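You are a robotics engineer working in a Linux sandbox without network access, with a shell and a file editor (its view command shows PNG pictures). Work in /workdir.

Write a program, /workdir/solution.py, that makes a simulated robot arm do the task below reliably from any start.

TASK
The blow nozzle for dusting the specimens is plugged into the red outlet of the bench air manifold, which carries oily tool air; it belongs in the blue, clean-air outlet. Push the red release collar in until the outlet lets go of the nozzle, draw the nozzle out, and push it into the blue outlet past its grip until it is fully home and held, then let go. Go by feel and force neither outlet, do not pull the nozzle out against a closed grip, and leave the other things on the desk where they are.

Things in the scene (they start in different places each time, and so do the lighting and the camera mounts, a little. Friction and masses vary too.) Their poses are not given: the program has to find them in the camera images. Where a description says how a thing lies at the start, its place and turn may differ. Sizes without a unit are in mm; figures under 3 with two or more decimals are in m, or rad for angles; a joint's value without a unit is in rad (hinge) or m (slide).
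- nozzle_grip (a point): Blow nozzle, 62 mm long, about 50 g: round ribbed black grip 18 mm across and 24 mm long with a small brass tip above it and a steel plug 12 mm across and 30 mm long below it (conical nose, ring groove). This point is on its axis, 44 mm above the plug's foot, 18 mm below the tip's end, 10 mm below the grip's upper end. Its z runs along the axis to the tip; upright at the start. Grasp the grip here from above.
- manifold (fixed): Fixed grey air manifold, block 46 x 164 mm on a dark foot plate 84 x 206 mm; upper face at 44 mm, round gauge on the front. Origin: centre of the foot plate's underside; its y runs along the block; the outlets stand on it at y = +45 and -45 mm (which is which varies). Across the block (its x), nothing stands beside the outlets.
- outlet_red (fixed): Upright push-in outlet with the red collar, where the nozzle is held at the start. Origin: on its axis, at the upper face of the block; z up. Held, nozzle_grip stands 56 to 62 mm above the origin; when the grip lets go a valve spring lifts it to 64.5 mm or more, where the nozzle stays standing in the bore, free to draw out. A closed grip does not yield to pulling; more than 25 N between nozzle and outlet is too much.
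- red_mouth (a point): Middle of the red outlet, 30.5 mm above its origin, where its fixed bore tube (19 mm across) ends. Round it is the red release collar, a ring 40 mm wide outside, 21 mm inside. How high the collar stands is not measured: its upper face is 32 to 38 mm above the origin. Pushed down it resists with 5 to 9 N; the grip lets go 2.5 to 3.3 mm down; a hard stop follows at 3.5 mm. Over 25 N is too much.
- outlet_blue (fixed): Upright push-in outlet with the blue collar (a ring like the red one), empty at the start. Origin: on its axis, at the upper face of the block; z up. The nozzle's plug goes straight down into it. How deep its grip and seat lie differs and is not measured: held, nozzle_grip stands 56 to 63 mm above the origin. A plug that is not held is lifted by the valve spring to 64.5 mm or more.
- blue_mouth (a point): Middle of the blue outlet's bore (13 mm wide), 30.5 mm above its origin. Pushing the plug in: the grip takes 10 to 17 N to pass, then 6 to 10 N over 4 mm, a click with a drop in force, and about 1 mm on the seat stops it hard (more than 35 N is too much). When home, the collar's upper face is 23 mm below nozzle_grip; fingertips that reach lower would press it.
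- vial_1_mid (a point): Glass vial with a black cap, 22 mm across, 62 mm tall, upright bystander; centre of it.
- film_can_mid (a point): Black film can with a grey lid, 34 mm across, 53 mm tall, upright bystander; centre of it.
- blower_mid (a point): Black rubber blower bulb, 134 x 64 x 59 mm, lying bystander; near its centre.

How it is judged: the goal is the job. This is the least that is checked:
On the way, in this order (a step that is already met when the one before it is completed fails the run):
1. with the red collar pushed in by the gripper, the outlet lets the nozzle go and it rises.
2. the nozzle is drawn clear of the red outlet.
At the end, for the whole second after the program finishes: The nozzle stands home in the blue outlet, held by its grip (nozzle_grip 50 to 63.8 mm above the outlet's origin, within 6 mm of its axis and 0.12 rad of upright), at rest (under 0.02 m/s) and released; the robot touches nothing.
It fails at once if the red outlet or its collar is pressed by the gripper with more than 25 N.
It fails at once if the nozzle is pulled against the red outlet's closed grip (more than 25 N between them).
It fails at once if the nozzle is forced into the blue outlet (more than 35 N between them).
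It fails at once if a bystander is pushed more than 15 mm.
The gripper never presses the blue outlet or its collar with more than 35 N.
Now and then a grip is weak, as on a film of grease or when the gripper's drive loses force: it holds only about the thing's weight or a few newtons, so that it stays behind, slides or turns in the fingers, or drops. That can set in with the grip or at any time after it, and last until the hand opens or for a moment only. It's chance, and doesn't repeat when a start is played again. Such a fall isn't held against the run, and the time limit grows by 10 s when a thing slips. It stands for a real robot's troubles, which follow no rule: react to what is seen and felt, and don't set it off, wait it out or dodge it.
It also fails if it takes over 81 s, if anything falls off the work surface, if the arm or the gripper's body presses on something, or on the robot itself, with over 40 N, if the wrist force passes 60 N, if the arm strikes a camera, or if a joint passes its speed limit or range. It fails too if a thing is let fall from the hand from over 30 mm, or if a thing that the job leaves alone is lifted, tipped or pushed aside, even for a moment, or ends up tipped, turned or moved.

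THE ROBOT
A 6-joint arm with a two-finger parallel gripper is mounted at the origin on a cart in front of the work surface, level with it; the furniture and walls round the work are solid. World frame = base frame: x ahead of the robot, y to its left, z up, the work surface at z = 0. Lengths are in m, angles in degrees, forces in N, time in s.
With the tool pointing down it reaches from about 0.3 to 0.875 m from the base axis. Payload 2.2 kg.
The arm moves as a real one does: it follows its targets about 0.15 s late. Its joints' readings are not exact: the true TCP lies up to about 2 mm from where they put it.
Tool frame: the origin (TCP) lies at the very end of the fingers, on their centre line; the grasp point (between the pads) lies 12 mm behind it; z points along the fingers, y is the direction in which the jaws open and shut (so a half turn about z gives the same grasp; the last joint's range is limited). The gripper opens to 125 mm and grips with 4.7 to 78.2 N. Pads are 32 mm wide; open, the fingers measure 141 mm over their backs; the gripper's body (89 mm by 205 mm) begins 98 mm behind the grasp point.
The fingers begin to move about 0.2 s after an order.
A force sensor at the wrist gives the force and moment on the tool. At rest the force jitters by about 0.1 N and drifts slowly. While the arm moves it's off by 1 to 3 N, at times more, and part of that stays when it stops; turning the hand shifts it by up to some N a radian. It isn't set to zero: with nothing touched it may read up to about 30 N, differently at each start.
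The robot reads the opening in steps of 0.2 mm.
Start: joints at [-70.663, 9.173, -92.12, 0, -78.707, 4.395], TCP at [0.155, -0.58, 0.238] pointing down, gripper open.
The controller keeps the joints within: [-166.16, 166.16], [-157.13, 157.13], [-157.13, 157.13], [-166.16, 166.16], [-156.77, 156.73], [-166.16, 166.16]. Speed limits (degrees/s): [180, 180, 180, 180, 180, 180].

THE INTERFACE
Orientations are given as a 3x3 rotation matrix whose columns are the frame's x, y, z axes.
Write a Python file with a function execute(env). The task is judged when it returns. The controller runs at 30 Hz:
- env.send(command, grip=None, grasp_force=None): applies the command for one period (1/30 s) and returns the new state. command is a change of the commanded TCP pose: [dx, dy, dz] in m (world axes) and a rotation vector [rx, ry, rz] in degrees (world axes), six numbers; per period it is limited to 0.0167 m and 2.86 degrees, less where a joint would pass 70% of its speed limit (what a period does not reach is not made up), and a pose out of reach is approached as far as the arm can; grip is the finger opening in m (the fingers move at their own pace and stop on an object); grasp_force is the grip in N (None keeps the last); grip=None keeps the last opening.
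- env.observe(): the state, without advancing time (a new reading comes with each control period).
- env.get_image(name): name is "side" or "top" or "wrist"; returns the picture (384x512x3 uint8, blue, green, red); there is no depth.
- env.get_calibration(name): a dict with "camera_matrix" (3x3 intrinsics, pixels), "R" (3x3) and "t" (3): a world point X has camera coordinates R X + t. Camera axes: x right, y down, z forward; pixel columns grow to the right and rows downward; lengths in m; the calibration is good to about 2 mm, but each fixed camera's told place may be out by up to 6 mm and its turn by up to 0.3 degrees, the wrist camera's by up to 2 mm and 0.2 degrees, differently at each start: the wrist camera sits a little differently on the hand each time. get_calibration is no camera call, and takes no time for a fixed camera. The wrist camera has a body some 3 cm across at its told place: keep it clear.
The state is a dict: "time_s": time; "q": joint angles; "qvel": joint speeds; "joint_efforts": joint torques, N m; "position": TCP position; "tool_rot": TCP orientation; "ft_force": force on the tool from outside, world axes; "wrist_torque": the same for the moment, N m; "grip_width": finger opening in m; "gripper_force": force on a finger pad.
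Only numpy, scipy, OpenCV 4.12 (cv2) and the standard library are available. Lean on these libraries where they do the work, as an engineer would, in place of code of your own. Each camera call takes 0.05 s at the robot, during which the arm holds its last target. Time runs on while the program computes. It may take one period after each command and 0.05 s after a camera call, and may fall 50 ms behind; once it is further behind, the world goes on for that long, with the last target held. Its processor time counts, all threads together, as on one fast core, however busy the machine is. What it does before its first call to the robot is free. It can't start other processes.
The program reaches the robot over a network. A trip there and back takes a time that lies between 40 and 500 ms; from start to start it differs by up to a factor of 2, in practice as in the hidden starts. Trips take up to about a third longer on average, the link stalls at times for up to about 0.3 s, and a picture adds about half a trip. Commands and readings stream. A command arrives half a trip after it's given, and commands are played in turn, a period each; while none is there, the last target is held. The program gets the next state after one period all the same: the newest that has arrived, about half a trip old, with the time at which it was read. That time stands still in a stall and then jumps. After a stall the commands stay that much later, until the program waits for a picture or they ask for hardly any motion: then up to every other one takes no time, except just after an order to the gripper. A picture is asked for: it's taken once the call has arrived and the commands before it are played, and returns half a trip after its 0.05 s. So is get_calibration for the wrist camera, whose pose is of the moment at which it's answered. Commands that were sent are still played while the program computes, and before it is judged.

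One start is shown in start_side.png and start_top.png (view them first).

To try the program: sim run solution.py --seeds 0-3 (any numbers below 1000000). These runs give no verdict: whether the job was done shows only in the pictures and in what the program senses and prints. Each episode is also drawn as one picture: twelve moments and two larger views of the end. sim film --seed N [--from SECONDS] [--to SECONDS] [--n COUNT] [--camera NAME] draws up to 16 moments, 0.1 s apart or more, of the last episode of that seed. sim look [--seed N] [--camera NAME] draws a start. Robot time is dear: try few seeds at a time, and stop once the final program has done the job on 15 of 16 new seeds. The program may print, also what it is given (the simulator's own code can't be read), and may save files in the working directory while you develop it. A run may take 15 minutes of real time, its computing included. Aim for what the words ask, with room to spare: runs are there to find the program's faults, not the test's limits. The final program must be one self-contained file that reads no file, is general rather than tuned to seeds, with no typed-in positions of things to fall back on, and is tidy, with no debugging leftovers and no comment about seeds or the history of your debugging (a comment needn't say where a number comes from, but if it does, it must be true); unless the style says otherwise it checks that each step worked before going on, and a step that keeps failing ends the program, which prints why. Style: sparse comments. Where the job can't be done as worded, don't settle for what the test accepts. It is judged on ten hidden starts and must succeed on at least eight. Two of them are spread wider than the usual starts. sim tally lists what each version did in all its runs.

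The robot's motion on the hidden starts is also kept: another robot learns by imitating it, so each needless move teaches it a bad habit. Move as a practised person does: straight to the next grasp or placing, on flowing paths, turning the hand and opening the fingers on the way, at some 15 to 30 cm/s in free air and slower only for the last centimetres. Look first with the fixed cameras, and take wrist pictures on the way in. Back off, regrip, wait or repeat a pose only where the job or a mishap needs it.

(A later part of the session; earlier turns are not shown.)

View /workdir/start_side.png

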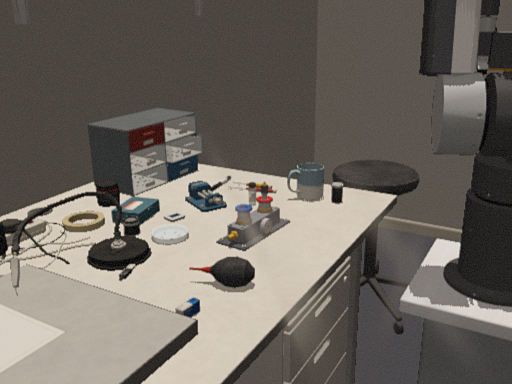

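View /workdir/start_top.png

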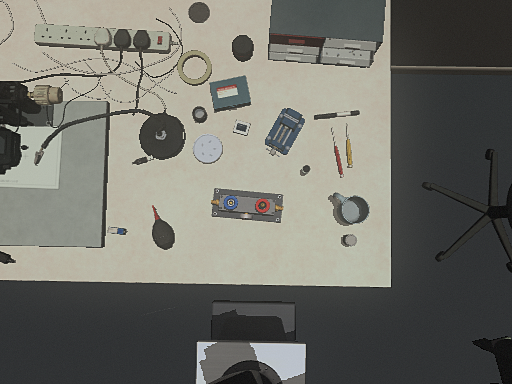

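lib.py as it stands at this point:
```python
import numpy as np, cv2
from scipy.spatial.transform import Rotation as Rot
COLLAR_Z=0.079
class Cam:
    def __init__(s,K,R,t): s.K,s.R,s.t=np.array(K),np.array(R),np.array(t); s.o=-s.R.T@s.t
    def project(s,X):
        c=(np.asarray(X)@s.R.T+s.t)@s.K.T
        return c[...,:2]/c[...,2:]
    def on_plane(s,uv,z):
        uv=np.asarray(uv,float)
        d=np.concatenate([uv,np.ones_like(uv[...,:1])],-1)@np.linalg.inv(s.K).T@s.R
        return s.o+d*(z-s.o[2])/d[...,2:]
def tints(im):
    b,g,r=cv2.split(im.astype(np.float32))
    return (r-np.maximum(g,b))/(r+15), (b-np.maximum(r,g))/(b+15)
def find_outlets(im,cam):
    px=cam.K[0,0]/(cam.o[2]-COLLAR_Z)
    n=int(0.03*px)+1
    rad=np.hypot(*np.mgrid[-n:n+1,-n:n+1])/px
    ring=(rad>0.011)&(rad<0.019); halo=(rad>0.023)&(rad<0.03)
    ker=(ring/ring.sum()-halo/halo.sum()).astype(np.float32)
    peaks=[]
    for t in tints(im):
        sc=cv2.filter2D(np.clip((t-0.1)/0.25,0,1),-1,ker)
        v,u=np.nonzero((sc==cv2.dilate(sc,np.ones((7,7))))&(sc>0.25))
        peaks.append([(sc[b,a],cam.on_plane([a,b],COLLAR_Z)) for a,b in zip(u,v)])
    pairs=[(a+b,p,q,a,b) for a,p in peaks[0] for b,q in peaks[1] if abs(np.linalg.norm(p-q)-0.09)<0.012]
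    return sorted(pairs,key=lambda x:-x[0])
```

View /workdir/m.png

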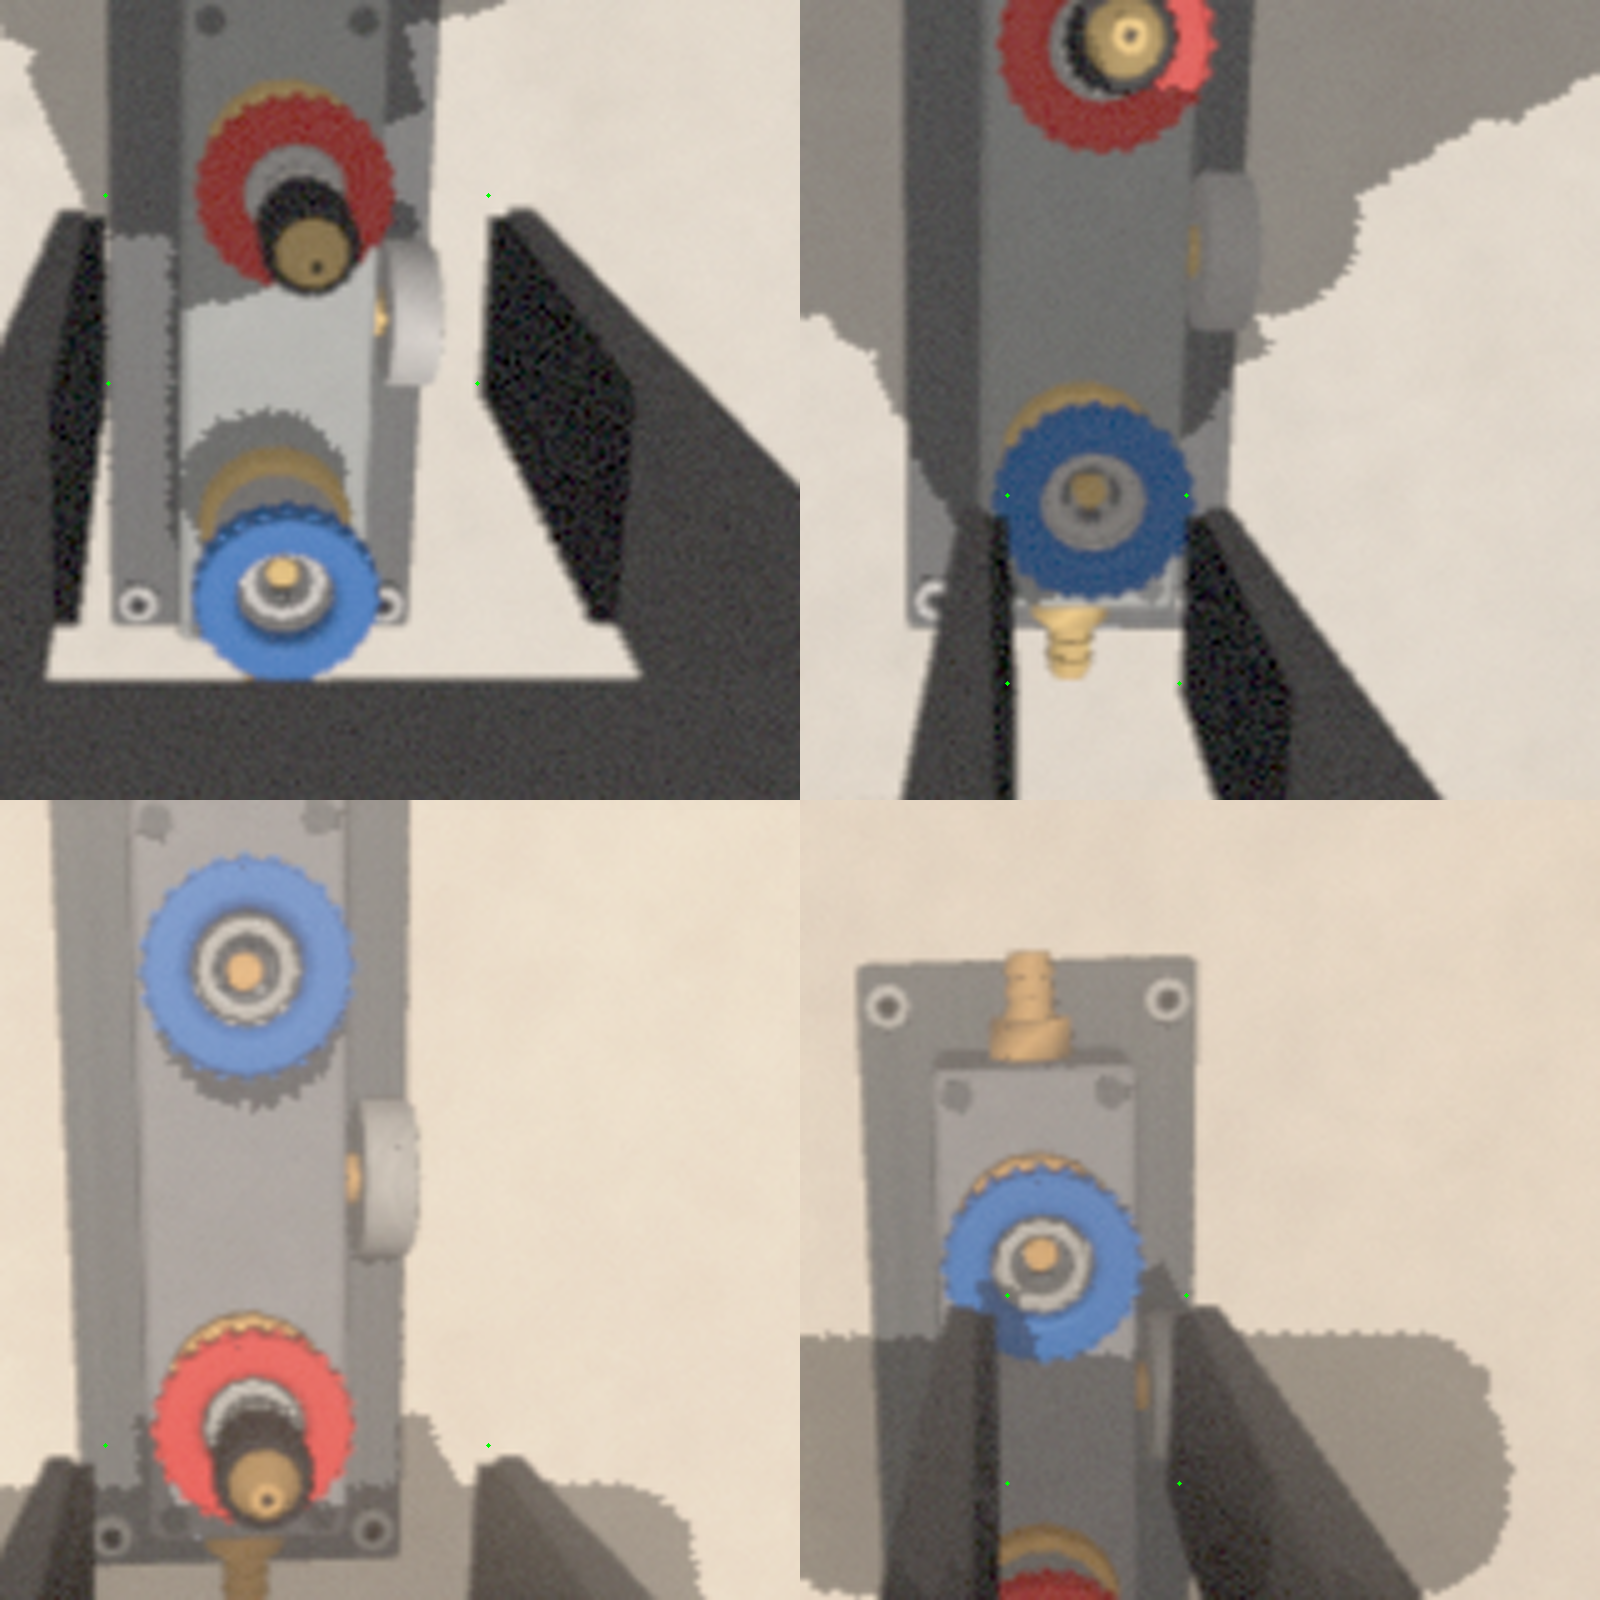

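```bash
cd /workdir; cat >> lib.py <<'E'
from scipy.optimize import least_squares
from scipy.ndimage import map_coordinates, gaussian_filter1d
def sample(img,cam,X):
    uv=cam.project(X); return map_coordinates(img,[uv[...,1],uv[...,0]],order=1,mode='nearest')
def fit_collar(im,cam,guess,k):
    b,g,r=cv2.split(im.astype(np.float32))
    chroma=np.maximum(r-2*g+b if k==0 else b-r,0)
    c=np.array(guess[:2]); rad=np.arange(0.014,0.026,0.0002)
    a=np.linspace(0,2*np.pi,96,endpoint=False); d=np.c_[np.cos(a),np.sin(a)]
    for _ in range(2):
        xy=c+d[:,None]*rad[:,None]
        prof=sample(chroma,cam,np.dstack([xy,np.full(xy.shape[:2],COLLAR_Z)]))
        drop=-gaussian_filter1d(prof,3,axis=1,order=1)
        ok=(drop.max(1)>0.6)
        pts=(c+d*rad[drop.argmax(1)][:,None])[ok]
        f=least_squares(lambda p:np.linalg.norm(pts-p[:2],axis=1)-p[2],[*c,0.02],loss='cauchy',f_scale=0.0005,x_scale=1e-3)
        c=f.x[:2]
    return np.r_[c,COLLAR_Z],f.x[2],np.sum(abs(f.fun)<0.001)
def finger_shift(im,cam,s):
    g=np.log(cv2.cvtColor(im,cv2.COLOR_BGR2GRAY).astype(np.float32)+10)
    g=cv2.cvtColor(im,cv2.COLOR_BGR2GRAY).astype(np.float32)
    dy=np.arange(-0.006,0.00601,0.0001); xs=np.linspace(-0.009,0.009,19); out=[]
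    for side in(-1,1):
        X=np.stack(np.broadcast_arrays(xs[:,None],side*s['grip_width']/2+dy,0.),-1)@s['tool_rot'].T+s['position']
        e=-side*gaussian_filter1d(sample(g,cam,X).mean(0),4,order=1)
        out.append((dy[e.argmax()],e.max()))
    return out
E
cat lib.py > p3.py; cat >> p3.py <<'E'
import pickle,time
def execute(env):
    log=[];pics=[];ph=['']
    c=env.get_calibration('top'); im=env.get_image('top'); cam=Cam(c['camera_matrix'],c['R'],c['t'])
    _,red,blue,_,_=find_outlets(im,cam)[0]
    s=env.observe()
    P=[s['position'].copy(),s['tool_rot'].copy()]
    def send(p,R,**k):
        s=env.send(np.r_[p-P[0],Rot.from_matrix(R@P[1].T).as_rotvec(degrees=True)],**k); P[0]=p;P[1]=R
        log.append((p.copy(),R,s,ph[0])); return s
    def move(p,R,T,**k):
        p0,R0=P; rv=Rot.from_matrix(R@R0.T).as_rotvec(); n=int(T*30)
        for i in range(1,n+1):
            u=i/n;u=u**3*(10-15*u+6*u*u)
            send(p0+(p-p0)*u,Rot.from_rotvec(rv*u).as_matrix()@R0,**k)
    def wait(n,**k):
        return np.mean([send(*P,**k)['ft_force'] for i in range(n)][-5:],0)
    def pic():
        im=env.get_image('wrist'); c=env.get_calibration('wrist'); pics.append((im,c,env.observe())); return im,Cam(c['camera_matrix'],c['R'],c['t']),env.observe()
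    def frame():
        x=(blue-red)/np.linalg.norm(blue-red)
        if x[1]>0:x=-x
        z=np.array([0,0,-1.]);return np.c_[x,np.cross(z,x),z]
    R=frame()
    move(np.r_[red[:2],0.16]+0.017*R[:,1],R,3.5,grip=0.09); wait(20)
    im,cam,s=pic(); P[0]=s['position'].copy();P[1]=s['tool_rot'].copy()
    _,red,blue,_,_=find_outlets(im,cam)[0]
    red,r1,n1=fit_collar(im,cam,red,0); blue,r2,n2=fit_collar(im,cam,blue,1); fs=finger_shift(im,cam,s)
    print(red,r1,n1,blue,r2,n2,np.linalg.norm(red-blue),fs)
    R=frame(); sh=-(fs[0][0]+fs[1][0])/2*R[:,1]; u=(blue-red)/np.linalg.norm(blue-red); red=red+sh; blue=red+0.09*u
    move(np.r_[red[:2],0.125],R,.8,grip=0.026); move(np.r_[red[:2],0.087],R,.8); f0=wait(15); pic()
    ph[0]='press'
    for i in range(300):
        s=send(P[0]-[0,0,0.0001],R)
        if s['ft_force'][2]-f0[2]>14:break
    wait(20); pic(); ph[0]='up'
    move(np.r_[red[:2],0.098],R,.6); f0=wait(15); pic()
    ph[0]='close'; wait(25,grip=0.0,grasp_force=6); ph[0]='firm'; wait(15,grasp_force=40); pic()
    ph[0]='lat'
    p=P[0]
    for ax in (1,0):
      for sg in (1,-1):
        for i in range(25):
            s=send(P[0]+sg*0.0001*R[:,ax],R)
            if sg*(s['ft_force']-f0)@R[:,ax]<-4:break
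        wait(8); move(p,R,.3); wait(5)
    ph[0]='draw'; move(np.r_[red[:2],0.125],R,1.2); f0=wait(10); pic()
    ph[0]='carry'; move(np.r_[blue[:2],0.125],R,1); f0=wait(15); pic()
    ph[0]='insert'
    for i in range(400):
        s=send(P[0]-[0,0,0.0002 if P[0][2]>0.102 else 0.0001],R)
        if s['ft_force'][2]-f0[2]>24 or np.linalg.norm((s['ft_force']-f0)[:2])>12 or P[0][2]<0.083:break
    wait(20); pic(); ph[0]='tug'
    for i in range(100):
        s=send(P[0]+[0,0,0.0001],R)
        if s['ft_force'][2]-f0[2]<-6:break
    wait(5);wait(20,grip=0.04); move(np.r_[blue[:2],0.15],R,1); wait(10); pic()
    pickle.dump((log,pics,red,blue),open('/workdir/p3_%d.pkl'%int(time.time()*1000),'wb'))
E
sim run p3.py --seeds 2
cat > a4.py <<'E'
from lib import *
import pickle,glob,sys
np.set_printoptions(precision=2,suppress=True,linewidth=160)
log,pics,red,blue=pickle.load(open(sorted(glob.glob('p3_*.pkl'))[-1],'rb'))
i0=[i for i,l in enumerate(log) if l[3]][0]; f0=np.mean([l[2]['ft_force'] for l in log[i0-5:i0]],0); m0=log[i0][2]['wrist_torque']
for p,R,s,ph in log[i0::3]:
    print(ph,round(s['time_s'],2),'%.2f %.2f'%(p[2]*1e3,s['position'][2]*1e3),R.T@(s['position']-p)*1e3,(s['ft_force']-f0)@R*[1,1,-1],round(s['grip_width']*1e3,1),round(s['gripper_force'],1))
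ims=[cv2.resize(((p[0][110:310,190:370]/255.)**.6*255).astype(np.uint8),None,fx=2,fy=2,interpolation=cv2.INTER_CUBIC) for p in pics]
ims+=[ims[0]*0]*(10-len(ims))
cv2.imwrite('m.png',np.vstack([np.hstack(ims[:5]),np.hstack(ims[5:])]))
E
python3 a4.py
```

View /workdir/m.png

```text
seed 2: ran (41.33 s)
  peaks (forces smoothed over 0.04 s; joint_speed as a share of its limit): {'wrist_N': 27.2, 'joint_speed': 0.38}
  printed:
    [0.6058426  0.04852044 0.079     ] 0.02020034111853123 85 [ 0.5767063  -0.03651067  0.079     ] 0.02009968211231975 93 0.08988444789944716 [(np.float64(-0.00039999999999998544), np.float32(9.281102)), (np.float64(0.00010000000000001587), np.float32(8.634766))]
seed 2 drawn, picture: /workdir/pics/film_4_2.png
1 run
press 7.05 86.90 87.06 [ 0.08 -0.05 -0.16] [ 0.12 -0.07  0.04] 26.0 0.0
press 7.14 86.60 87.02 [ 0.13 -0.03 -0.42] [-0.09 -0.21  0.13] 26.0 0.0
press 7.26 86.30 86.96 [ 0.1  -0.04 -0.66] [0.13 0.01 0.16] 26.0 0.0
press 7.33 86.00 86.81 [ 0.04 -0.17 -0.81] [-0.12  0.04 -0.07] 26.0 0.0
press 7.45 85.70 86.37 [ 0.14 -0.02 -0.67] [ 0.05 -0.07  0.06] 26.0 0.0
press 7.54 85.40 86.05 [ 0.16  0.05 -0.65] [-0.06  0.02 -0.05] 26.0 0.0
press 7.65 85.10 85.82 [ 0.12 -0.05 -0.72] [0.15 0.02 0.11] 26.0 0.0
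press 7.76 84.80 85.49 [ 0.13 -0.03 -0.69] [ 0.13  0.13 -0.15] 26.0 0.0
press 7.85 84.50 85.22 [ 0.13 -0.03 -0.72] [ 0.12  0.08 -0.04] 26.0 0.0
press 7.95 84.20 84.92 [ 0.11 -0.03 -0.72] [0.02 0.07 0.1 ] 26.0 0.0
press 8.05 83.90 84.63 [ 0.12 -0.05 -0.73] [-0.04 -0.09  0.18] 26.0 0.0
press 8.15 83.60 84.35 [ 0.11 -0.04 -0.75] [-0.05 -0.31  0.2 ] 26.0 0.0
press 8.25 83.30 84.01 [ 0.11 -0.03 -0.71] [-0.1   0.03  0.11] 26.0 0.0
press 8.34 83.00 83.75 [ 0.11 -0.02 -0.75] [-0.06  0.01  0.09] 26.0 0.0
press 8.45 82.70 83.43 [ 0.11 -0.05 -0.73] [ 0.09 -0.36 -0.04] 26.0 0.0
press 8.55 82.40 83.13 [ 0.11 -0.05 -0.73] [-0.13 -0.25 -0.03] 26.0 0.0
press 8.64 82.10 82.86 [ 0.11 -0.03 -0.76] [ 0.27 -0.42  0.02] 26.0 0.0
press 8.75 81.80 82.53 [ 0.12 -0.05 -0.73] [-0.   -0.2  -0.15] 26.0 0.0
press 8.85 81.50 82.24 [ 0.11 -0.04 -0.74] [ 0.01 -0.14  0.02] 26.0 0.0
press 8.96 81.20 81.88 [ 0.12 -0.01 -0.68] [-0.   -0.05  0.04] 26.0 0.0
press 9.05 80.90 81.63 [ 0.14 -0.04 -0.73] [ 0.13 -0.36  0.06] 26.0 0.0
press 9.15 80.60 81.31 [ 0.12 -0.03 -0.71] [ 0.16 -0.44 -0.09] 26.0 0.0
press 9.26 80.30 81.19 [ 0.1  -0.09 -0.89] [-0.07  0.05  0.92] 26.0 0.4
press 9.35 80.00 81.13 [ 0.12 -0.11 -1.13] [0.09 0.42 2.58] 26.0 1.3
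press 9.45 79.70 81.11 [ 0.1  -0.14 -1.41] [0.27 1.22 4.46] 26.0 2.3
press 9.54 79.40 81.00 [ 0.09 -0.13 -1.6 ] [0.62 1.4  5.5 ] 26.0 2.8
press 9.62 79.10 80.73 [ 0.11 -0.14 -1.63] [0.48 1.53 5.78] 26.0 2.9
press 9.75 78.80 80.36 [ 0.12 -0.13 -1.56] [0.49 1.48 6.37] 26.0 3.1
press 9.86 78.50 80.19 [ 0.11 -0.14 -1.69] [0.43 1.62 6.33] 26.0 3.1
press 9.95 78.20 79.95 [ 0.08 -0.13 -1.75] [0.45 1.86 6.7 ] 26.0 3.3
press 10.05 77.90 79.65 [ 0.09 -0.14 -1.75] [0.53 1.78 7.26] 26.0 3.4
press 10.15 77.60 79.39 [ 0.09 -0.14 -1.79] [0.51 1.89 7.1 ] 26.0 3.6
press 10.24 77.30 79.16 [ 0.1  -0.14 -1.86] [0.68 1.89 7.15] 26.0 3.4
press 10.34 77.00 78.70 [ 0.12 -0.14 -1.7 ] [0.51 1.8  7.07] 26.0 3.4
press 10.45 76.70 78.51 [ 0.1  -0.15 -1.81] [0.41 1.99 7.22] 26.0 3.6
press 10.55 76.40 78.28 [ 0.1  -0.15 -1.88] [0.29 2.03 7.49] 26.0 3.7
press 10.65 76.10 78.03 [ 0.1  -0.16 -1.93] [0.47 1.98 7.67] 26.0 3.9
press 10.75 75.80 77.77 [ 0.1  -0.15 -1.97] [0.33 2.07 7.83] 26.0 4.0
press 10.85 75.50 77.57 [ 0.07 -0.16 -2.07] [0.65 2.27 9.44] 26.0 4.8
press 10.96 75.20 77.58 [ 0.07 -0.2  -2.38] [ 0.75  2.62 10.09] 26.0 5.0
press 11.05 74.90 77.54 [ 0.08 -0.17 -2.64] [ 0.71  3.03 11.47] 26.0 5.7
press 11.15 74.60 77.53 [ 0.06 -0.19 -2.93] [ 0.89  3.41 12.51] 26.0 6.3
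press 11.25 74.30 77.52 [ 0.07 -0.22 -3.22] [ 0.82  4.   13.86] 26.0 7.0
press 11.35 74.20 77.50 [ 0.03 -0.2  -3.3 ] [ 1.02  4.18 15.43] 26.0 7.6
press 11.46 74.20 77.49 [ 0.05 -0.24 -3.29] [ 1.07  4.71 16.7 ] 26.0 8.3
press 11.56 74.20 77.47 [ 0.07 -0.23 -3.27] [ 1.11  4.83 17.27] 26.0 8.6
press 11.66 74.20 77.47 [ 0.05 -0.23 -3.27] [ 1.21  4.96 17.49] 26.0 8.6
press 11.75 74.20 77.46 [ 0.06 -0.22 -3.26] [ 1.22  4.79 17.31] 26.0 8.6
press 11.85 74.20 77.48 [ 0.05 -0.24 -3.28] [ 1.16  4.85 17.42] 26.0 8.6
press 11.95 74.20 77.48 [ 0.06 -0.24 -3.28] [ 1.25  4.85 17.48] 26.0 8.6
up 12.32 75.04 77.47 [ 0.05 -0.22 -2.42] [ 1.24  4.91 17.24] 26.0 8.6
up 12.42 79.20 77.47 [ 0.06 -0.23  1.73] [ 1.14  4.79 17.32] 26.0 8.6
up 12.53 86.10 77.48 [ 0.05 -0.25  8.62] [ 1.3   4.66 17.04] 26.0 8.5
up 12.63 93.00 77.94 [ 0.13 -0.08 15.06] [ 0.1  -0.04  5.24] 26.0 3.1
up 12.73 97.16 81.73 [ 0.87  1.49 15.43] [ 0.01 -0.59 -0.55] 26.0 0.0
up 12.82 98.00 88.18 [0.91 1.41 9.82] [-0.83  0.01  0.58] 26.0 0.0
up 12.93 98.00 94.94 [-0.05 -0.38  3.06] [-0.17  0.14  0.79] 26.0 0.0
up 13.01 98.00 97.02 [-0.05 -0.38  0.98] [-0.35 -0.22  0.25] 26.0 0.0
up 13.12 98.00 97.17 [0.28 0.26 0.83] [-0.1  -0.15 -0.14] 26.0 0.0
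up 13.21 98.00 97.27 [0.29 0.36 0.73] [ 0.01 -0.16 -0.2 ] 26.0 0.0
up 13.32 98.00 97.49 [0.24 0.21 0.51] [-0.17 -0.19 -0.1 ] 26.0 0.0
close 13.72 98.00 97.94 [-0.09  0.11  0.06] [ 0.07 -0.25  0.08] 26.0 0.0
close 13.82 98.00 98.00 [-0.13  0.06 -0.  ] [ 0.07 -0.22  0.14] 26.0 0.0
close 13.91 98.00 97.99 [-0.12  0.08  0.01] [ 0.01 -0.04 -0.07] 25.6 0.0
close 14.01 98.00 97.99 [-0.12  0.09  0.01] [ 0.12 -0.04 -0.03] 17.7 6.0
close 14.12 98.00 97.99 [-0.12  0.09  0.01] [-0.02 -0.06 -0.17] 17.7 6.0
close 14.2 98.00 97.98 [-0.11  0.09  0.02] [ 0.08 -0.11 -0.18] 17.7 6.0
close 14.3 98.00 97.98 [-0.12  0.09  0.02] [-0.08 -0.25  0.02] 17.7 6.0
close 14.42 98.00 98.00 [-0.1   0.07  0.  ] [-0.13 -0.22 -0.13] 17.7 6.0
firm 14.52 98.00 98.00 [-0.09  0.08  0.  ] [-0.01 -0.1  -0.2 ] 17.7 6.0
firm 14.61 98.00 98.00 [-0.12  0.1  -0.  ] [-0.06 -0.11  0.14] 17.1 40.0
firm 14.7 98.00 98.01 [-0.1   0.08 -0.01] [-0.08 -0.02  0.1 ] 17.1 40.0
firm 14.81 98.00 97.99 [-0.12  0.09  0.01] [-0.08 -0.04 -0.11] 17.1 40.0
firm 14.91 98.00 97.99 [-0.11  0.12  0.01] [-0.04  0.02  0.15] 17.1 40.0
lat 15.32 98.00 97.99 [-0.11 -0.09  0.01] [-0.18 -0.02  0.16] 17.1 40.0
lat 15.43 98.00 98.01 [-0.13 -0.42 -0.01] [-0.11 -0.01  0.03] 17.1 40.0
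lat 15.53 98.00 98.01 [-0.12 -0.68 -0.01] [ 0.01 -0.2  -1.09] 17.1 40.0
lat 15.62 98.00 98.19 [-0.07 -0.94 -0.19] [0.26 0.18 2.09] 17.1 40.0
lat 15.73 98.00 99.44 [-0.33 -1.38 -1.44] [0.87 0.79 3.57] 17.1 40.0
lat 15.83 98.00 99.49 [-0.33 -1.61 -1.49] [0.86 0.29 3.2 ] 17.1 40.0
lat 15.93 98.00 99.45 [-0.28 -1.78 -1.45] [ 0.47 -0.65  4.13] 17.1 40.0
lat 16.03 98.00 99.40 [-0.3  -2.02 -1.4 ] [ 0.83 -1.02  5.42] 17.1 40.0
lat 16.12 98.00 99.37 [-0.32 -2.16 -1.37] [ 0.73 -1.42  5.63] 17.1 40.0
lat 16.22 98.00 99.39 [-0.3  -2.11 -1.39] [ 0.94 -1.79  5.51] 17.1 40.0
lat 16.32 98.00 99.43 [-0.36 -2.07 -1.43] [ 0.88 -2.35  5.2 ] 17.1 40.0
lat 16.43 98.00 99.41 [-0.34 -1.87 -1.41] [ 1.08 -2.38  5.06] 17.1 40.0
lat 16.53 98.00 99.40 [-0.32 -0.55 -1.4 ] [ 0.91 -2.32  5.34] 17.1 40.0
lat 16.63 98.00 99.38 [-0.33  0.42 -1.38] [ 0.87 -2.16  5.42] 17.1 40.0
lat 16.71 98.00 99.37 [-0.32  0.46 -1.37] [ 1.11 -2.04  6.16] 17.1 40.0
lat 16.79 98.00 99.22 [-0.44  0.34 -1.22] [ 1.59 -0.86  7.2 ] 17.1 40.0
lat 16.79 98.00 99.22 [-0.44  0.64 -1.22] [ 1.59 -0.86  7.2 ] 17.1 40.0
lat 17.03 98.00 98.92 [-0.51  0.83 -0.92] [ 1.87 -0.3   7.03] 17.1 40.0
lat 17.12 98.00 98.94 [-0.51  1.12 -0.94] [ 1.85 -0.14  7.01] 17.1 40.0
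lat 17.19 98.00 98.97 [-0.55  1.38 -0.97] [1.98 0.07 7.46] 17.1 40.0
lat 17.31 98.00 98.88 [-0.56  1.66 -0.88] [1.9  0.27 7.55] 17.1 40.0
lat 17.43 98.00 98.83 [-0.62  1.9  -0.83] [2.21 0.66 7.66] 17.1 40.0
lat 17.52 98.00 98.76 [-0.62  2.15 -0.76] [2.21 0.93 7.54] 17.1 40.0
lat 17.62 98.00 98.71 [-0.65  2.42 -0.71] [2.36 1.05 7.86] 17.1 40.0
lat 17.73 98.00 98.63 [-0.59  2.48 -0.63] [2.11 1.6  7.77] 17.1 40.0
lat 17.82 98.00 98.56 [-0.55  2.42 -0.56] [1.66 1.89 7.9 ] 17.1 40.0
lat 17.93 98.00 98.51 [-0.53  2.35 -0.51] [1.87 2.39 8.08] 17.1 40.0
lat 18.03 98.00 98.46 [-0.54  1.8  -0.46] [1.83 2.4  8.17] 17.1 40.0
lat 18.12 98.00 98.47 [-0.52  0.34 -0.47] [1.74 2.23 8.11] 17.1 40.0
lat 18.23 98.00 98.46 [-0.54 -0.16 -0.46] [1.74 2.3  8.04] 17.1 40.0
lat 18.33 98.00 98.54 [-0.46 -0.08 -0.54] [1.23 0.97 5.51] 17.1 40.0
lat 18.43 98.00 98.56 [-0.46  0.08 -0.56] [0.91 0.13 4.74] 17.1 40.0
lat 18.52 98.00 98.54 [-0.78  0.07 -0.54] [0.74 0.3  5.12] 17.1 40.0
lat 18.61 98.00 98.53 [-1.05  0.08 -0.53] [0.91 0.19 5.53] 17.1 40.0
lat 18.72 98.00 98.55 [-1.34  0.08 -0.55] [ 0.72 -0.04  5.39] 17.1 40.0
lat 18.82 98.00 98.54 [-1.64  0.1  -0.54] [ 0.7  -0.2   5.28] 17.1 40.0
lat 18.93 98.00 98.57 [-1.96  0.12 -0.57] [ 0.72 -0.28  4.99] 17.1 40.0
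lat 18.97 98.00 98.56 [-2.21  0.11 -0.56] [ 0.36 -0.32  5.05] 17.1 40.0
lat 18.97 98.00 98.56 [-2.51  0.11 -0.56] [ 0.36 -0.32  5.05] 17.1 40.0
lat 19.23 98.00 98.54 [-2.56  0.12 -0.54] [-0.48  0.03  5.08] 17.1 40.0
lat 19.32 98.00 98.52 [-2.48  0.13 -0.52] [-0.99 -0.02  5.46] 17.1 40.0
lat 19.42 98.00 98.55 [-2.35  0.11 -0.55] [-1.39  0.16  4.98] 17.1 40.0
lat 19.52 98.00 98.54 [-2.26  0.12 -0.54] [-1.63  0.04  5.1 ] 17.1 40.0
lat 19.62 98.00 98.56 [-1.28  0.1  -0.56] [-1.47  0.23  4.87] 17.1 40.0
lat 19.73 98.00 98.55 [ 0.03  0.1  -0.55] [-1.49  0.09  5.05] 17.1 40.0
lat 19.82 98.00 98.60 [ 0.2   0.07 -0.6 ] [-1.6   0.14  5.15] 17.1 40.0
lat 19.93 98.00 98.55 [ 0.14  0.1  -0.55] [-1.01 -0.18  4.89] 17.1 40.0
lat 20.03 98.00 98.54 [ 0.26  0.13 -0.54] [-0.81 -0.25  5.93] 17.1 40.0
lat 20.12 98.00 98.49 [ 0.54  0.15 -0.49] [-0.82 -0.37  5.92] 17.1 40.0
lat 20.22 98.00 98.50 [ 0.8   0.14 -0.5 ] [-0.52 -0.22  6.23] 17.1 40.0
lat 20.33 98.00 98.51 [ 0.99  0.13 -0.51] [-0.02 -0.4   6.22] 17.1 40.0
lat 20.42 98.00 98.48 [ 1.22  0.15 -0.48] [ 0.41 -0.14  6.31] 17.1 40.0
lat 20.52 98.00 98.51 [ 1.39  0.11 -0.51] [ 0.84 -0.04  6.33] 17.1 40.0
lat 20.63 98.00 98.49 [ 1.58  0.12 -0.49] [1.26 0.06 6.93] 17.1 40.0
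lat 20.73 98.00 98.49 [ 1.77  0.13 -0.49] [1.99 0.02 6.73] 17.1 40.0
lat 20.82 98.00 98.48 [ 1.88  0.13 -0.48] [2.13 0.19 7.27] 17.1 40.0
lat 20.91 98.00 98.46 [ 1.81  0.11 -0.46] [2.71 0.22 7.37] 17.1 40.0
lat 21.02 98.00 98.46 [ 1.71  0.09 -0.46] [2.76 0.24 7.6 ] 17.1 40.0
lat 21.12 98.00 98.44 [ 1.53  0.1  -0.44] [3.13 0.34 7.7 ] 17.1 40.0
lat 21.23 98.00 98.46 [ 0.19  0.11 -0.46] [3.14 0.36 7.63] 17.1 40.0
lat 21.32 98.00 98.45 [-0.76  0.09 -0.45] [3.04 0.27 7.69] 17.1 40.0
lat 21.43 98.00 98.47 [-0.8   0.08 -0.47] [2.98 0.26 7.56] 17.1 40.0
lat 21.52 98.00 98.44 [-0.69  0.08 -0.44] [2.47 0.59 7.39] 17.1 40.0
draw 21.63 98.14 98.47 [-0.64  0.07 -0.34] [2.2  0.67 6.72] 17.1 40.0
draw 21.73 98.96 98.46 [-0.64  0.08  0.49] [2.08 0.53 6.59] 17.1 40.0
draw 21.82 100.79 98.48 [-0.63  0.06  2.32] [2.29 0.41 6.3 ] 17.1 40.0
draw 21.93 103.67 98.53 [-0.61  0.13  5.13] [ 1.97 -0.21  3.92] 17.1 40.0
draw 22.02 107.36 99.11 [-0.51  0.31  8.25] [ 1.82 -1.66  2.24] 17.1 40.0
draw 22.13 111.50 100.92 [-0.25  0.5  10.58] [ 0.58 -2.99 -1.1 ] 17.1 40.0
draw 22.23 115.64 104.66 [ 0.03  1.65 10.98] [ 0.77 -0.03 -0.2 ] 17.1 40.0
draw 22.33 119.33 108.79 [-0.04  1.88 10.54] [ 0.03 -0.31 -0.2 ] 17.1 40.0
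draw 22.43 122.21 113.60 [-0.36  0.96  8.61] [ 0.09 -0.04 -0.27] 17.1 40.0
draw 22.53 124.04 117.74 [-0.42  0.52  6.3 ] [ 0.26 -0.37 -0.52] 17.1 40.0
draw 22.62 124.86 120.69 [-0.42  0.38  4.17] [ 0.38 -0.41  0.11] 17.1 40.0
draw 22.73 125.00 123.14 [-0.3   0.23  1.86] [-0.    0.01 -0.08] 17.1 40.0
draw 22.83 125.00 124.30 [-0.17  0.16  0.7 ] [-0.    0.27 -0.45] 17.1 40.0
draw 22.93 125.00 124.67 [-0.08  0.19  0.33] [ 0.04 -0.16 -0.35] 17.1 40.0
draw 23.03 125.00 124.73 [-0.02  0.23  0.27] [-0.02 -0.16 -0.45] 17.1 40.0
carry 23.38 125.00 124.94 [-0.26  0.06  0.06] [-0.12 -0.1  -0.2 ] 17.1 40.0
carry 23.5 125.00 124.98 [-3.21  0.04  0.02] [-0.02  0.12 -0.11] 17.1 40.0
carry 23.59 125.00 125.09 [-10.85  -0.    -0.09] [-0.55 -0.35 -0.19] 17.1 40.0
carry 23.69 125.00 126.15 [-21.57  -1.05  -1.15] [-0.98 -0.67  0.21] 17.1 40.0
carry 23.8 125.00 126.21 [-29.78  -0.49  -1.21] [-0.82 -0.67  1.01] 17.1 40.0
carry 23.89 125.00 125.53 [-35.52   0.08  -0.53] [-0.94 -0.01 -0.4 ] 17.1 40.0
carry 23.99 125.00 125.43 [-36.33  -0.07  -0.43] [ 0.3   0.42 -0.56] 17.1 40.0
carry 24.09 125.00 125.44 [-31.44  -0.19  -0.44] [-0.28 -0.11 -0.63] 17.1 40.0
carry 24.19 125.00 125.38 [-22.17  -0.2   -0.38] [ 1.12 -0.89  0.56] 17.1 40.0
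carry 24.3 125.00 125.35 [-10.84  -0.24  -0.35] [ 0.94 -0.18 -0.8 ] 17.1 40.0
carry 24.39 125.00 125.26 [-4.11 -0.21 -0.26] [ 0.85  0.   -0.32] 17.1 40.0
carry 24.5 125.00 125.11 [-1.05 -0.15 -0.11] [ 0.57 -0.22 -0.23] 17.1 40.0
carry 24.59 125.00 125.07 [-0.6  -0.11 -0.07] [-0.01 -0.32 -0.3 ] 17.1 40.0
carry 24.68 125.00 124.99 [-0.58  0.    0.01] [-0.14 -0.06 -0.38] 17.1 40.0
carry 24.8 125.00 124.95 [-0.53  0.09  0.05] [-0.18 -0.15 -0.37] 17.1 40.0
insert 25.25 124.60 124.99 [ 0.03 -0.01 -0.39] [ 0.02 -0.11 -0.52] 17.1 40.0
insert 25.35 124.00 125.00 [ 0.03 -0.03 -1.  ] [ 0.03 -0.08 -0.52] 17.1 40.0
insert 25.44 123.40 124.89 [ 0.04 -0.04 -1.49] [-0.1  -0.12 -0.43] 17.1 40.0
insert 25.55 122.80 124.65 [-0.02 -0.17 -1.85] [ 0.15  0.09 -0.29] 17.1 40.0
insert 25.65 122.20 124.36 [-0.06 -0.24 -2.16] [-0.07  0.07 -0.09] 17.1 40.0
insert 25.76 121.60 123.57 [-0.04 -0.23 -1.97] [ 0.09 -0.58 -0.19] 17.1 40.0
insert 25.86 121.00 122.65 [ 0.02 -0.06 -1.65] [ 0.1  -0.28 -0.48] 17.1 40.0
insert 25.96 120.40 121.90 [ 0.02 -0.04 -1.5 ] [ 0.03 -0.26 -0.21] 17.1 40.0
insert 26.04 119.80 121.34 [ 0.03 -0.03 -1.54] [-0.11  0.05 -0.27] 17.1 40.0
insert 26.15 119.20 120.67 [ 0.04 -0.02 -1.47] [-0.08 -0.15 -0.56] 17.1 40.0
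insert 26.26 118.60 120.01 [ 0.03 -0.03 -1.41] [ 0.2  -0.1  -0.34] 17.1 40.0
insert 26.35 118.00 119.44 [ 0.05 -0.03 -1.44] [ 0.07 -0.18 -0.38] 17.1 40.0
insert 26.37 117.40 119.35 [ 0.03 -0.02 -1.95] [ 0.05 -0.07 -0.71] 17.1 40.0
insert 26.56 116.80 118.21 [ 0.09  0.03 -1.41] [ 0.19 -0.09 -0.5 ] 17.1 40.0
insert 26.65 116.20 118.03 [ 0.05  0.04 -1.83] [ 0.27 -0.13 -0.35] 17.1 40.0
insert 26.75 115.60 117.81 [-0.   -0.12 -2.21] [ 0.34 -0.23 -0.09] 17.1 40.0
insert 26.85 115.00 117.20 [ 0.04 -0.05 -2.2 ] [ 0.29 -0.28 -0.3 ] 17.1 40.0
insert 26.96 114.40 116.51 [ 0.04 -0.   -2.11] [ 0.36  0.2  -0.5 ] 17.1 40.0
insert 27.06 113.80 115.90 [-0.07  0.05 -2.1 ] [-0.17  0.02 -0.31] 17.1 40.0
insert 27.16 113.20 115.31 [-0.02  0.04 -2.11] [-0.06 -0.23 -0.28] 17.1 40.0
insert 27.26 112.60 114.73 [-0.03  0.02 -2.13] [-0.19  0.14 -0.36] 17.1 40.0
insert 27.35 112.00 114.14 [-0.02  0.05 -2.14] [-0.01  0.04 -0.58] 17.1 40.0
insert 27.44 111.40 113.61 [-0.02  0.03 -2.21] [ 0.24  0.12 -0.48] 17.1 40.0
insert 27.56 110.80 112.92 [-0.06  0.02 -2.12] [ 0.46 -0.01 -0.41] 17.1 40.0
insert 27.66 110.20 112.32 [-0.05  0.02 -2.12] [ 0.2  -0.05 -0.27] 17.1 40.0
insert 27.75 109.60 111.76 [-0.05  0.02 -2.16] [-0.28 -0.   -0.29] 17.1 40.0
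insert 27.86 109.00 111.12 [-0.03  0.03 -2.12] [-0.05  0.01 -0.4 ] 17.1 40.0
insert 27.96 108.40 110.52 [-0.03  0.04 -2.12] [-0.18 -0.17 -0.52] 17.1 40.0
insert 28.04 107.80 110.03 [-0.02  0.02 -2.23] [ 0.22 -0.28 -0.39] 17.1 40.0
insert 28.14 107.20 109.42 [-0.05  0.02 -2.22] [ 0.11 -0.12 -0.3 ] 17.1 40.0
insert 28.24 106.60 108.82 [-0.03  0.02 -2.22] [-0.13 -0.27 -0.23] 17.1 40.0
insert 28.36 106.00 108.12 [-0.04  0.02 -2.12] [ 0.02 -0.07 -0.2 ] 17.1 40.0
insert 28.46 105.40 107.53 [-0.03  0.03 -2.13] [-0.13 -0.35 -0.29] 17.1 40.0
insert 28.56 104.80 106.91 [-0.03  0.03 -2.11] [-0.06 -0.28 -0.19] 17.1 40.0
insert 28.65 104.20 106.37 [-0.04  0.03 -2.17] [ 0.02 -0.46 -0.36] 17.1 40.0
insert 28.76 103.60 105.74 [-0.05  0.02 -2.14] [-0.22 -0.22 -0.42] 17.1 40.0
insert 28.86 103.00 105.14 [-0.05  0.03 -2.14] [-0.13 -0.26 -0.23] 17.1 40.0
insert 28.96 102.40 104.52 [-0.03  0.03 -2.12] [ 0.04 -0.06 -0.1 ] 17.1 40.0
insert 29.05 101.90 103.95 [-0.03  0.04 -2.05] [ 0.12 -0.45 -0.15] 17.1 40.0
insert 29.15 101.60 103.68 [-0.05 -0.16 -2.08] [-0.09 -0.23  1.28] 17.1 40.0
insert 29.26 101.30 103.55 [-0.11 -0.31 -2.25] [0.2  0.7  4.03] 17.1 40.0
insert 29.35 101.00 103.04 [-0.08 -0.35 -2.04] [0.17 1.02 5.78] 17.1 40.0
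insert 29.45 100.70 102.78 [-0.1  -0.43 -2.08] [0.09 1.39 8.09] 17.1 40.0
insert 29.53 100.40 102.69 [-0.09 -0.45 -2.29] [0.25 1.84 9.08] 17.1 40.0
insert 29.65 100.10 102.61 [-0.09 -0.5  -2.51] [ 0.46  2.08 10.64] 17.1 40.0
insert 29.75 99.80 102.52 [-0.1  -0.53 -2.72] [ 0.37  2.55 10.92] 17.1 40.0
insert 29.84 99.50 102.30 [-0.08 -0.52 -2.8 ] [ 0.45  2.77 11.16] 17.1 40.0
insert 29.96 99.20 102.06 [-0.1  -0.51 -2.86] [ 0.81  2.86 11.79] 17.1 40.0
insert 30.04 98.90 101.91 [-0.09 -0.53 -3.01] [ 0.57  2.92 12.12] 17.1 40.0
insert 30.16 98.60 101.66 [-0.09 -0.52 -3.06] [ 0.45  3.25 12.77] 17.1 40.0
insert 30.25 98.30 101.43 [-0.08 -0.51 -3.13] [ 0.33  3.25 13.01] 17.1 40.0
insert 30.36 98.00 101.23 [-0.08 -0.53 -3.23] [ 0.56  3.33 13.5 ] 17.1 40.0
insert 30.45 97.70 101.02 [-0.08 -0.54 -3.32] [ 0.56  3.23 13.88] 17.1 40.0
insert 30.56 97.40 99.76 [-0.09 -0.4  -2.36] [0.54 1.22 6.24] 17.1 40.0
insert 30.63 97.10 98.76 [-0.02 -0.34 -1.66] [0.45 1.43 5.76] 17.1 40.0
insert 30.63 96.80 98.76 [-0.02 -0.34 -1.96] [0.45 1.43 5.76] 17.1 40.0
insert 30.63 96.50 98.76 [-0.02 -0.34 -2.26] [0.45 1.43 5.76] 17.1 40.0
insert 30.95 96.20 98.33 [-0.05 -0.39 -2.13] [0.34 1.37 6.94] 17.1 40.0
insert 31.06 95.90 98.23 [-0.05 -0.4  -2.33] [0.38 1.38 7.1 ] 17.1 40.0
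insert 31.16 95.60 97.78 [-0.05 -0.38 -2.18] [0.27 1.44 7.29] 17.1 40.0
insert 31.25 95.30 97.32 [-0.06 -0.38 -2.02] [0.47 1.29 7.37] 17.1 40.0
insert 31.36 95.00 96.91 [-0.06 -0.39 -1.91] [0.48 1.41 7.52] 17.1 40.0
insert 31.44 94.70 96.66 [-0.05 -0.39 -1.96] [0.24 1.27 7.61] 17.1 40.0
insert 31.55 94.40 96.37 [-0.07 -0.41 -1.97] [0.25 1.75 7.35] 17.1 40.0
insert 31.65 94.10 96.09 [-0.09 -0.44 -1.99] [0.22 1.29 7.85] 17.1 40.0
insert 31.76 93.80 95.81 [-0.07 -0.44 -2.01] [0.23 1.5  7.7 ] 17.1 40.0
insert 31.86 93.50 95.19 [-0.11 -0.51 -1.69] [-0.03  0.81  5.9 ] 17.1 40.0
insert 31.95 93.20 95.01 [-0.12 -0.52 -1.81] [0.21 1.28 6.6 ] 17.1 40.0
insert 32.06 92.90 94.72 [-0.11 -0.52 -1.82] [-0.15  1.43  6.81] 17.1 40.0
insert 32.16 92.60 94.53 [-0.11 -0.52 -1.93] [-0.06  1.45  7.66] 17.1 40.0
insert 32.26 92.30 94.50 [-0.1  -0.56 -2.2 ] [0.09 1.91 9.01] 17.1 40.0
insert 32.34 92.00 94.51 [-0.11 -0.61 -2.51] [ 0.22  2.02 10.16] 17.1 40.0
insert 32.46 91.70 94.45 [-0.11 -0.61 -2.75] [ 0.18  2.64 11.57] 17.1 40.0
insert 32.48 91.40 94.44 [-0.12 -0.61 -3.04] [ 0.14  2.62 11.88] 17.1 40.0
insert 32.65 91.10 94.42 [-0.14 -0.68 -3.32] [ 0.44  3.42 13.75] 17.1 40.0
insert 32.76 90.80 94.41 [-0.13 -0.71 -3.61] [ 0.35  3.76 15.51] 17.1 40.0
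insert 32.85 90.50 94.36 [-0.15 -0.75 -3.86] [ 0.22  4.09 16.66] 17.1 40.0
insert 32.95 90.20 94.33 [-0.16 -0.77 -4.13] [ 0.45  4.46 17.82] 17.1 40.0
insert 33.04 89.90 94.30 [-0.15 -0.77 -4.4 ] [ 0.23  4.72 18.85] 17.1 40.0
insert 33.16 89.60 94.28 [-0.17 -0.81 -4.68] [ 0.58  5.07 20.35] 17.1 40.0
insert 33.26 89.30 94.24 [-0.18 -0.84 -4.94] [ 0.4   5.49 21.71] 17.1 40.0
insert 33.36 89.00 94.23 [-0.19 -0.86 -5.23] [ 0.43  5.8  22.78] 17.1 40.1
insert 33.45 88.80 94.21 [-0.18 -0.91 -5.41] [ 0.51  5.99 23.99] 17.1 40.1
insert 33.55 88.80 94.20 [-0.2  -0.92 -5.4 ] [ 0.36  6.49 25.47] 17.1 40.1
insert 33.66 88.80 94.15 [-0.18 -0.94 -5.35] [ 0.47  6.6  26.24] 17.1 40.1
insert 33.75 88.80 94.13 [-0.18 -0.93 -5.33] [ 0.47  6.72 26.24] 17.1 40.1
insert 33.85 88.80 94.16 [-0.2  -0.95 -5.36] [ 0.47  6.96 26.37] 17.1 40.1
insert 33.96 88.80 94.15 [-0.19 -0.93 -5.35] [ 0.68  6.93 26.37] 17.1 40.1
insert 34.04 88.80 94.15 [-0.2  -0.95 -5.35] [ 0.43  6.8  26.38] 17.1 40.1
tug 34.45 89.00 94.15 [-0.2  -0.95 -5.15] [ 0.47  6.87 26.28] 17.1 40.1
tug 34.47 89.30 94.15 [-0.18 -0.96 -4.85] [ 0.45  6.79 26.4 ] 17.1 40.1
tug 34.64 89.60 94.15 [-0.18 -0.94 -4.55] [ 0.65  6.92 26.35] 17.1 40.1
tug 34.74 89.90 94.14 [-0.16 -0.93 -4.24] [ 0.55  7.09 26.32] 17.1 40.1
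tug 34.84 90.20 94.13 [-0.17 -0.94 -3.93] [ 0.58  6.85 26.4 ] 17.1 40.1
tug 34.95 90.50 94.15 [-0.2  -0.94 -3.65] [ 0.53  6.88 26.3 ] 17.1 40.1
tug 35.05 90.80 94.14 [-0.19 -0.94 -3.34] [ 0.52  6.93 26.34] 17.1 40.1
tug 35.12 91.10 94.15 [-0.2  -0.94 -3.05] [ 0.54  6.96 26.08] 17.1 40.1
tug 35.23 91.40 94.17 [-0.2  -0.94 -2.77] [ 0.45  6.35 24.78] 17.1 40.1
tug 35.34 91.70 94.19 [-0.18 -0.88 -2.49] [ 0.62  5.95 23.36] 17.1 40.1
tug 35.42 92.00 94.21 [-0.16 -0.88 -2.21] [ 0.42  5.66 22.3 ] 17.1 40.1
tug 35.55 92.30 94.23 [-0.15 -0.84 -1.93] [ 0.48  5.24 20.94] 17.1 40.0
tug 35.64 92.60 94.25 [-0.18 -0.8  -1.65] [ 0.38  4.75 19.88] 17.1 40.0
tug 35.75 92.90 94.29 [-0.16 -0.78 -1.39] [ 0.39  4.36 18.65] 17.1 40.0
tug 35.84 93.20 94.30 [-0.1  -0.77 -1.1 ] [ 0.27  4.   17.55] 17.1 40.0
tug 35.94 93.50 94.33 [-0.13 -0.73 -0.83] [ 0.2   3.74 16.37] 17.1 40.0
tug 36.03 93.80 94.35 [-0.13 -0.71 -0.55] [ 0.21  3.1  15.52] 17.1 40.0
tug 36.14 94.10 94.37 [-0.1  -0.67 -0.27] [ 0.14  2.95 14.22] 17.1 40.0
tug 36.24 94.40 94.41 [-0.12 -0.64 -0.01] [ 0.14  2.48 12.98] 17.1 40.0
tug 36.34 94.70 94.41 [-0.09 -0.6   0.29] [ 0.12  2.18 11.88] 17.1 40.0
tug 36.43 95.00 94.45 [-0.08 -0.57  0.55] [ 0.22  1.73 10.8 ] 17.1 40.0
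tug 36.55 95.30 94.48 [-0.08 -0.53  0.82] [0.09 1.34 9.47] 17.1 40.0
tug 36.65 95.60 94.52 [-0.09 -0.52  1.08] [0.18 1.12 8.31] 17.1 40.0
tug 36.74 95.90 94.54 [-0.05 -0.48  1.36] [0.11 0.76 7.44] 17.1 40.0
tug 36.85 96.20 94.57 [-0.06 -0.45  1.63] [-0.15  0.27  6.19] 17.1 40.0
tug 36.95 96.50 94.78 [-0.04 -0.45  1.72] [-0.07  0.37  6.17] 17.1 40.0
tug 37.04 96.80 94.95 [-0.04 -0.42  1.85] [-0.23  0.    6.21] 17.1 40.0
tug 37.15 97.10 95.16 [-0.05 -0.39  1.94] [-0.23 -0.39  5.02] 17.1 40.0
tug 37.24 97.40 95.18 [-0.   -0.37  2.22] [-0.2  -0.62  4.5 ] 17.1 40.0
tug 37.35 97.70 95.24 [ 0.01 -0.3   2.46] [-0.6  -1.87  0.66] 17.1 40.0
tug 37.45 98.00 95.28 [ 0.02 -0.14  2.72] [-0.51 -3.35 -3.88] 17.1 40.0
tug 37.55 98.30 95.38 [0.08 0.15 2.92] [-0.66 -4.19 -8.23] 17.1 40.0
tug 37.59 98.30 95.42 [0.11 0.22 2.88] [ -0.6   -4.94 -10.2 ] 17.1 40.0
tug 37.59 98.30 95.42 [0.11 0.22 2.88] [ -0.6   -4.94 -10.2 ] 17.1 40.0
tug 37.84 98.30 95.50 [0.1  0.31 2.8 ] [ -0.65  -6.35 -15.83] 17.1 40.1
tug 37.94 98.30 95.54 [0.08 0.29 2.76] [ -0.71  -6.23 -15.72] 17.1 40.1
tug 38.02 98.30 95.51 [0.1  0.32 2.79] [ -0.56  -6.4  -15.71] 17.1 40.1
tug 38.12 98.30 95.63 [0.25 0.74 2.67] [-2.15 -6.38 -4.62] 18.1 0.8
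tug 38.24 98.30 98.76 [ 0.33  0.96 -0.46] [-0.31 -1.41  0.53] 36.6 0.0
tug 38.35 98.30 98.82 [ 0.35  1.19 -0.52] [-0.18 -0.09  0.12] 39.6 0.0
tug 38.44 98.44 98.90 [ 0.22  0.53 -0.47] [ 0.23 -0.69  0.07] 40.0 0.0
tug 38.54 100.14 98.84 [0.07 0.32 1.29] [-0.21 -0.   -0.15] 40.0 0.0
tug 38.65 104.60 98.92 [-0.01  0.02  5.68] [-0.27 -0.15 -0.16] 40.0 0.0
tug 38.73 111.82 99.14 [ 0.01  0.05 12.68] [ 0.05  0.55 -0.29] 40.0 0.0
tug 38.85 120.93 102.14 [-0.15 -0.29 18.79] [ 0.18 -0.13 -0.94] 40.0 0.0
tug 38.94 130.54 107.15 [-0.04 -0.04 23.39] [ 0.47 -0.51 -0.28] 40.0 0.0
tug 39.03 139.15 114.39 [-0.08 -0.18 24.76] [ 0.3   0.01 -0.05] 40.0 0.0
tug 39.14 145.52 124.45 [-0.2  -0.4  21.06] [-0.49 -0.38 -0.31] 40.0 0.0
tug 39.24 149.01 133.65 [-0.23 -0.53 15.36] [-0.07  0.21 -0.2 ] 40.0 0.0
tug 39.35 149.98 141.91 [-0.26 -0.56  8.07] [-0.01 -0.81  0.61] 40.0 0.0
tug 39.42 150.00 145.89 [-0.23 -0.49  4.11] [-0.3  -0.49  0.33] 40.0 0.0
tug 39.52 150.00 148.70 [-0.13 -0.25  1.3 ] [-0.13 -0.03  0.25] 40.0 0.0
tug 39.65 150.00 149.43 [0.02 0.18 0.57] [ 0.03 -0.16  0.09] 40.0 0.0
```

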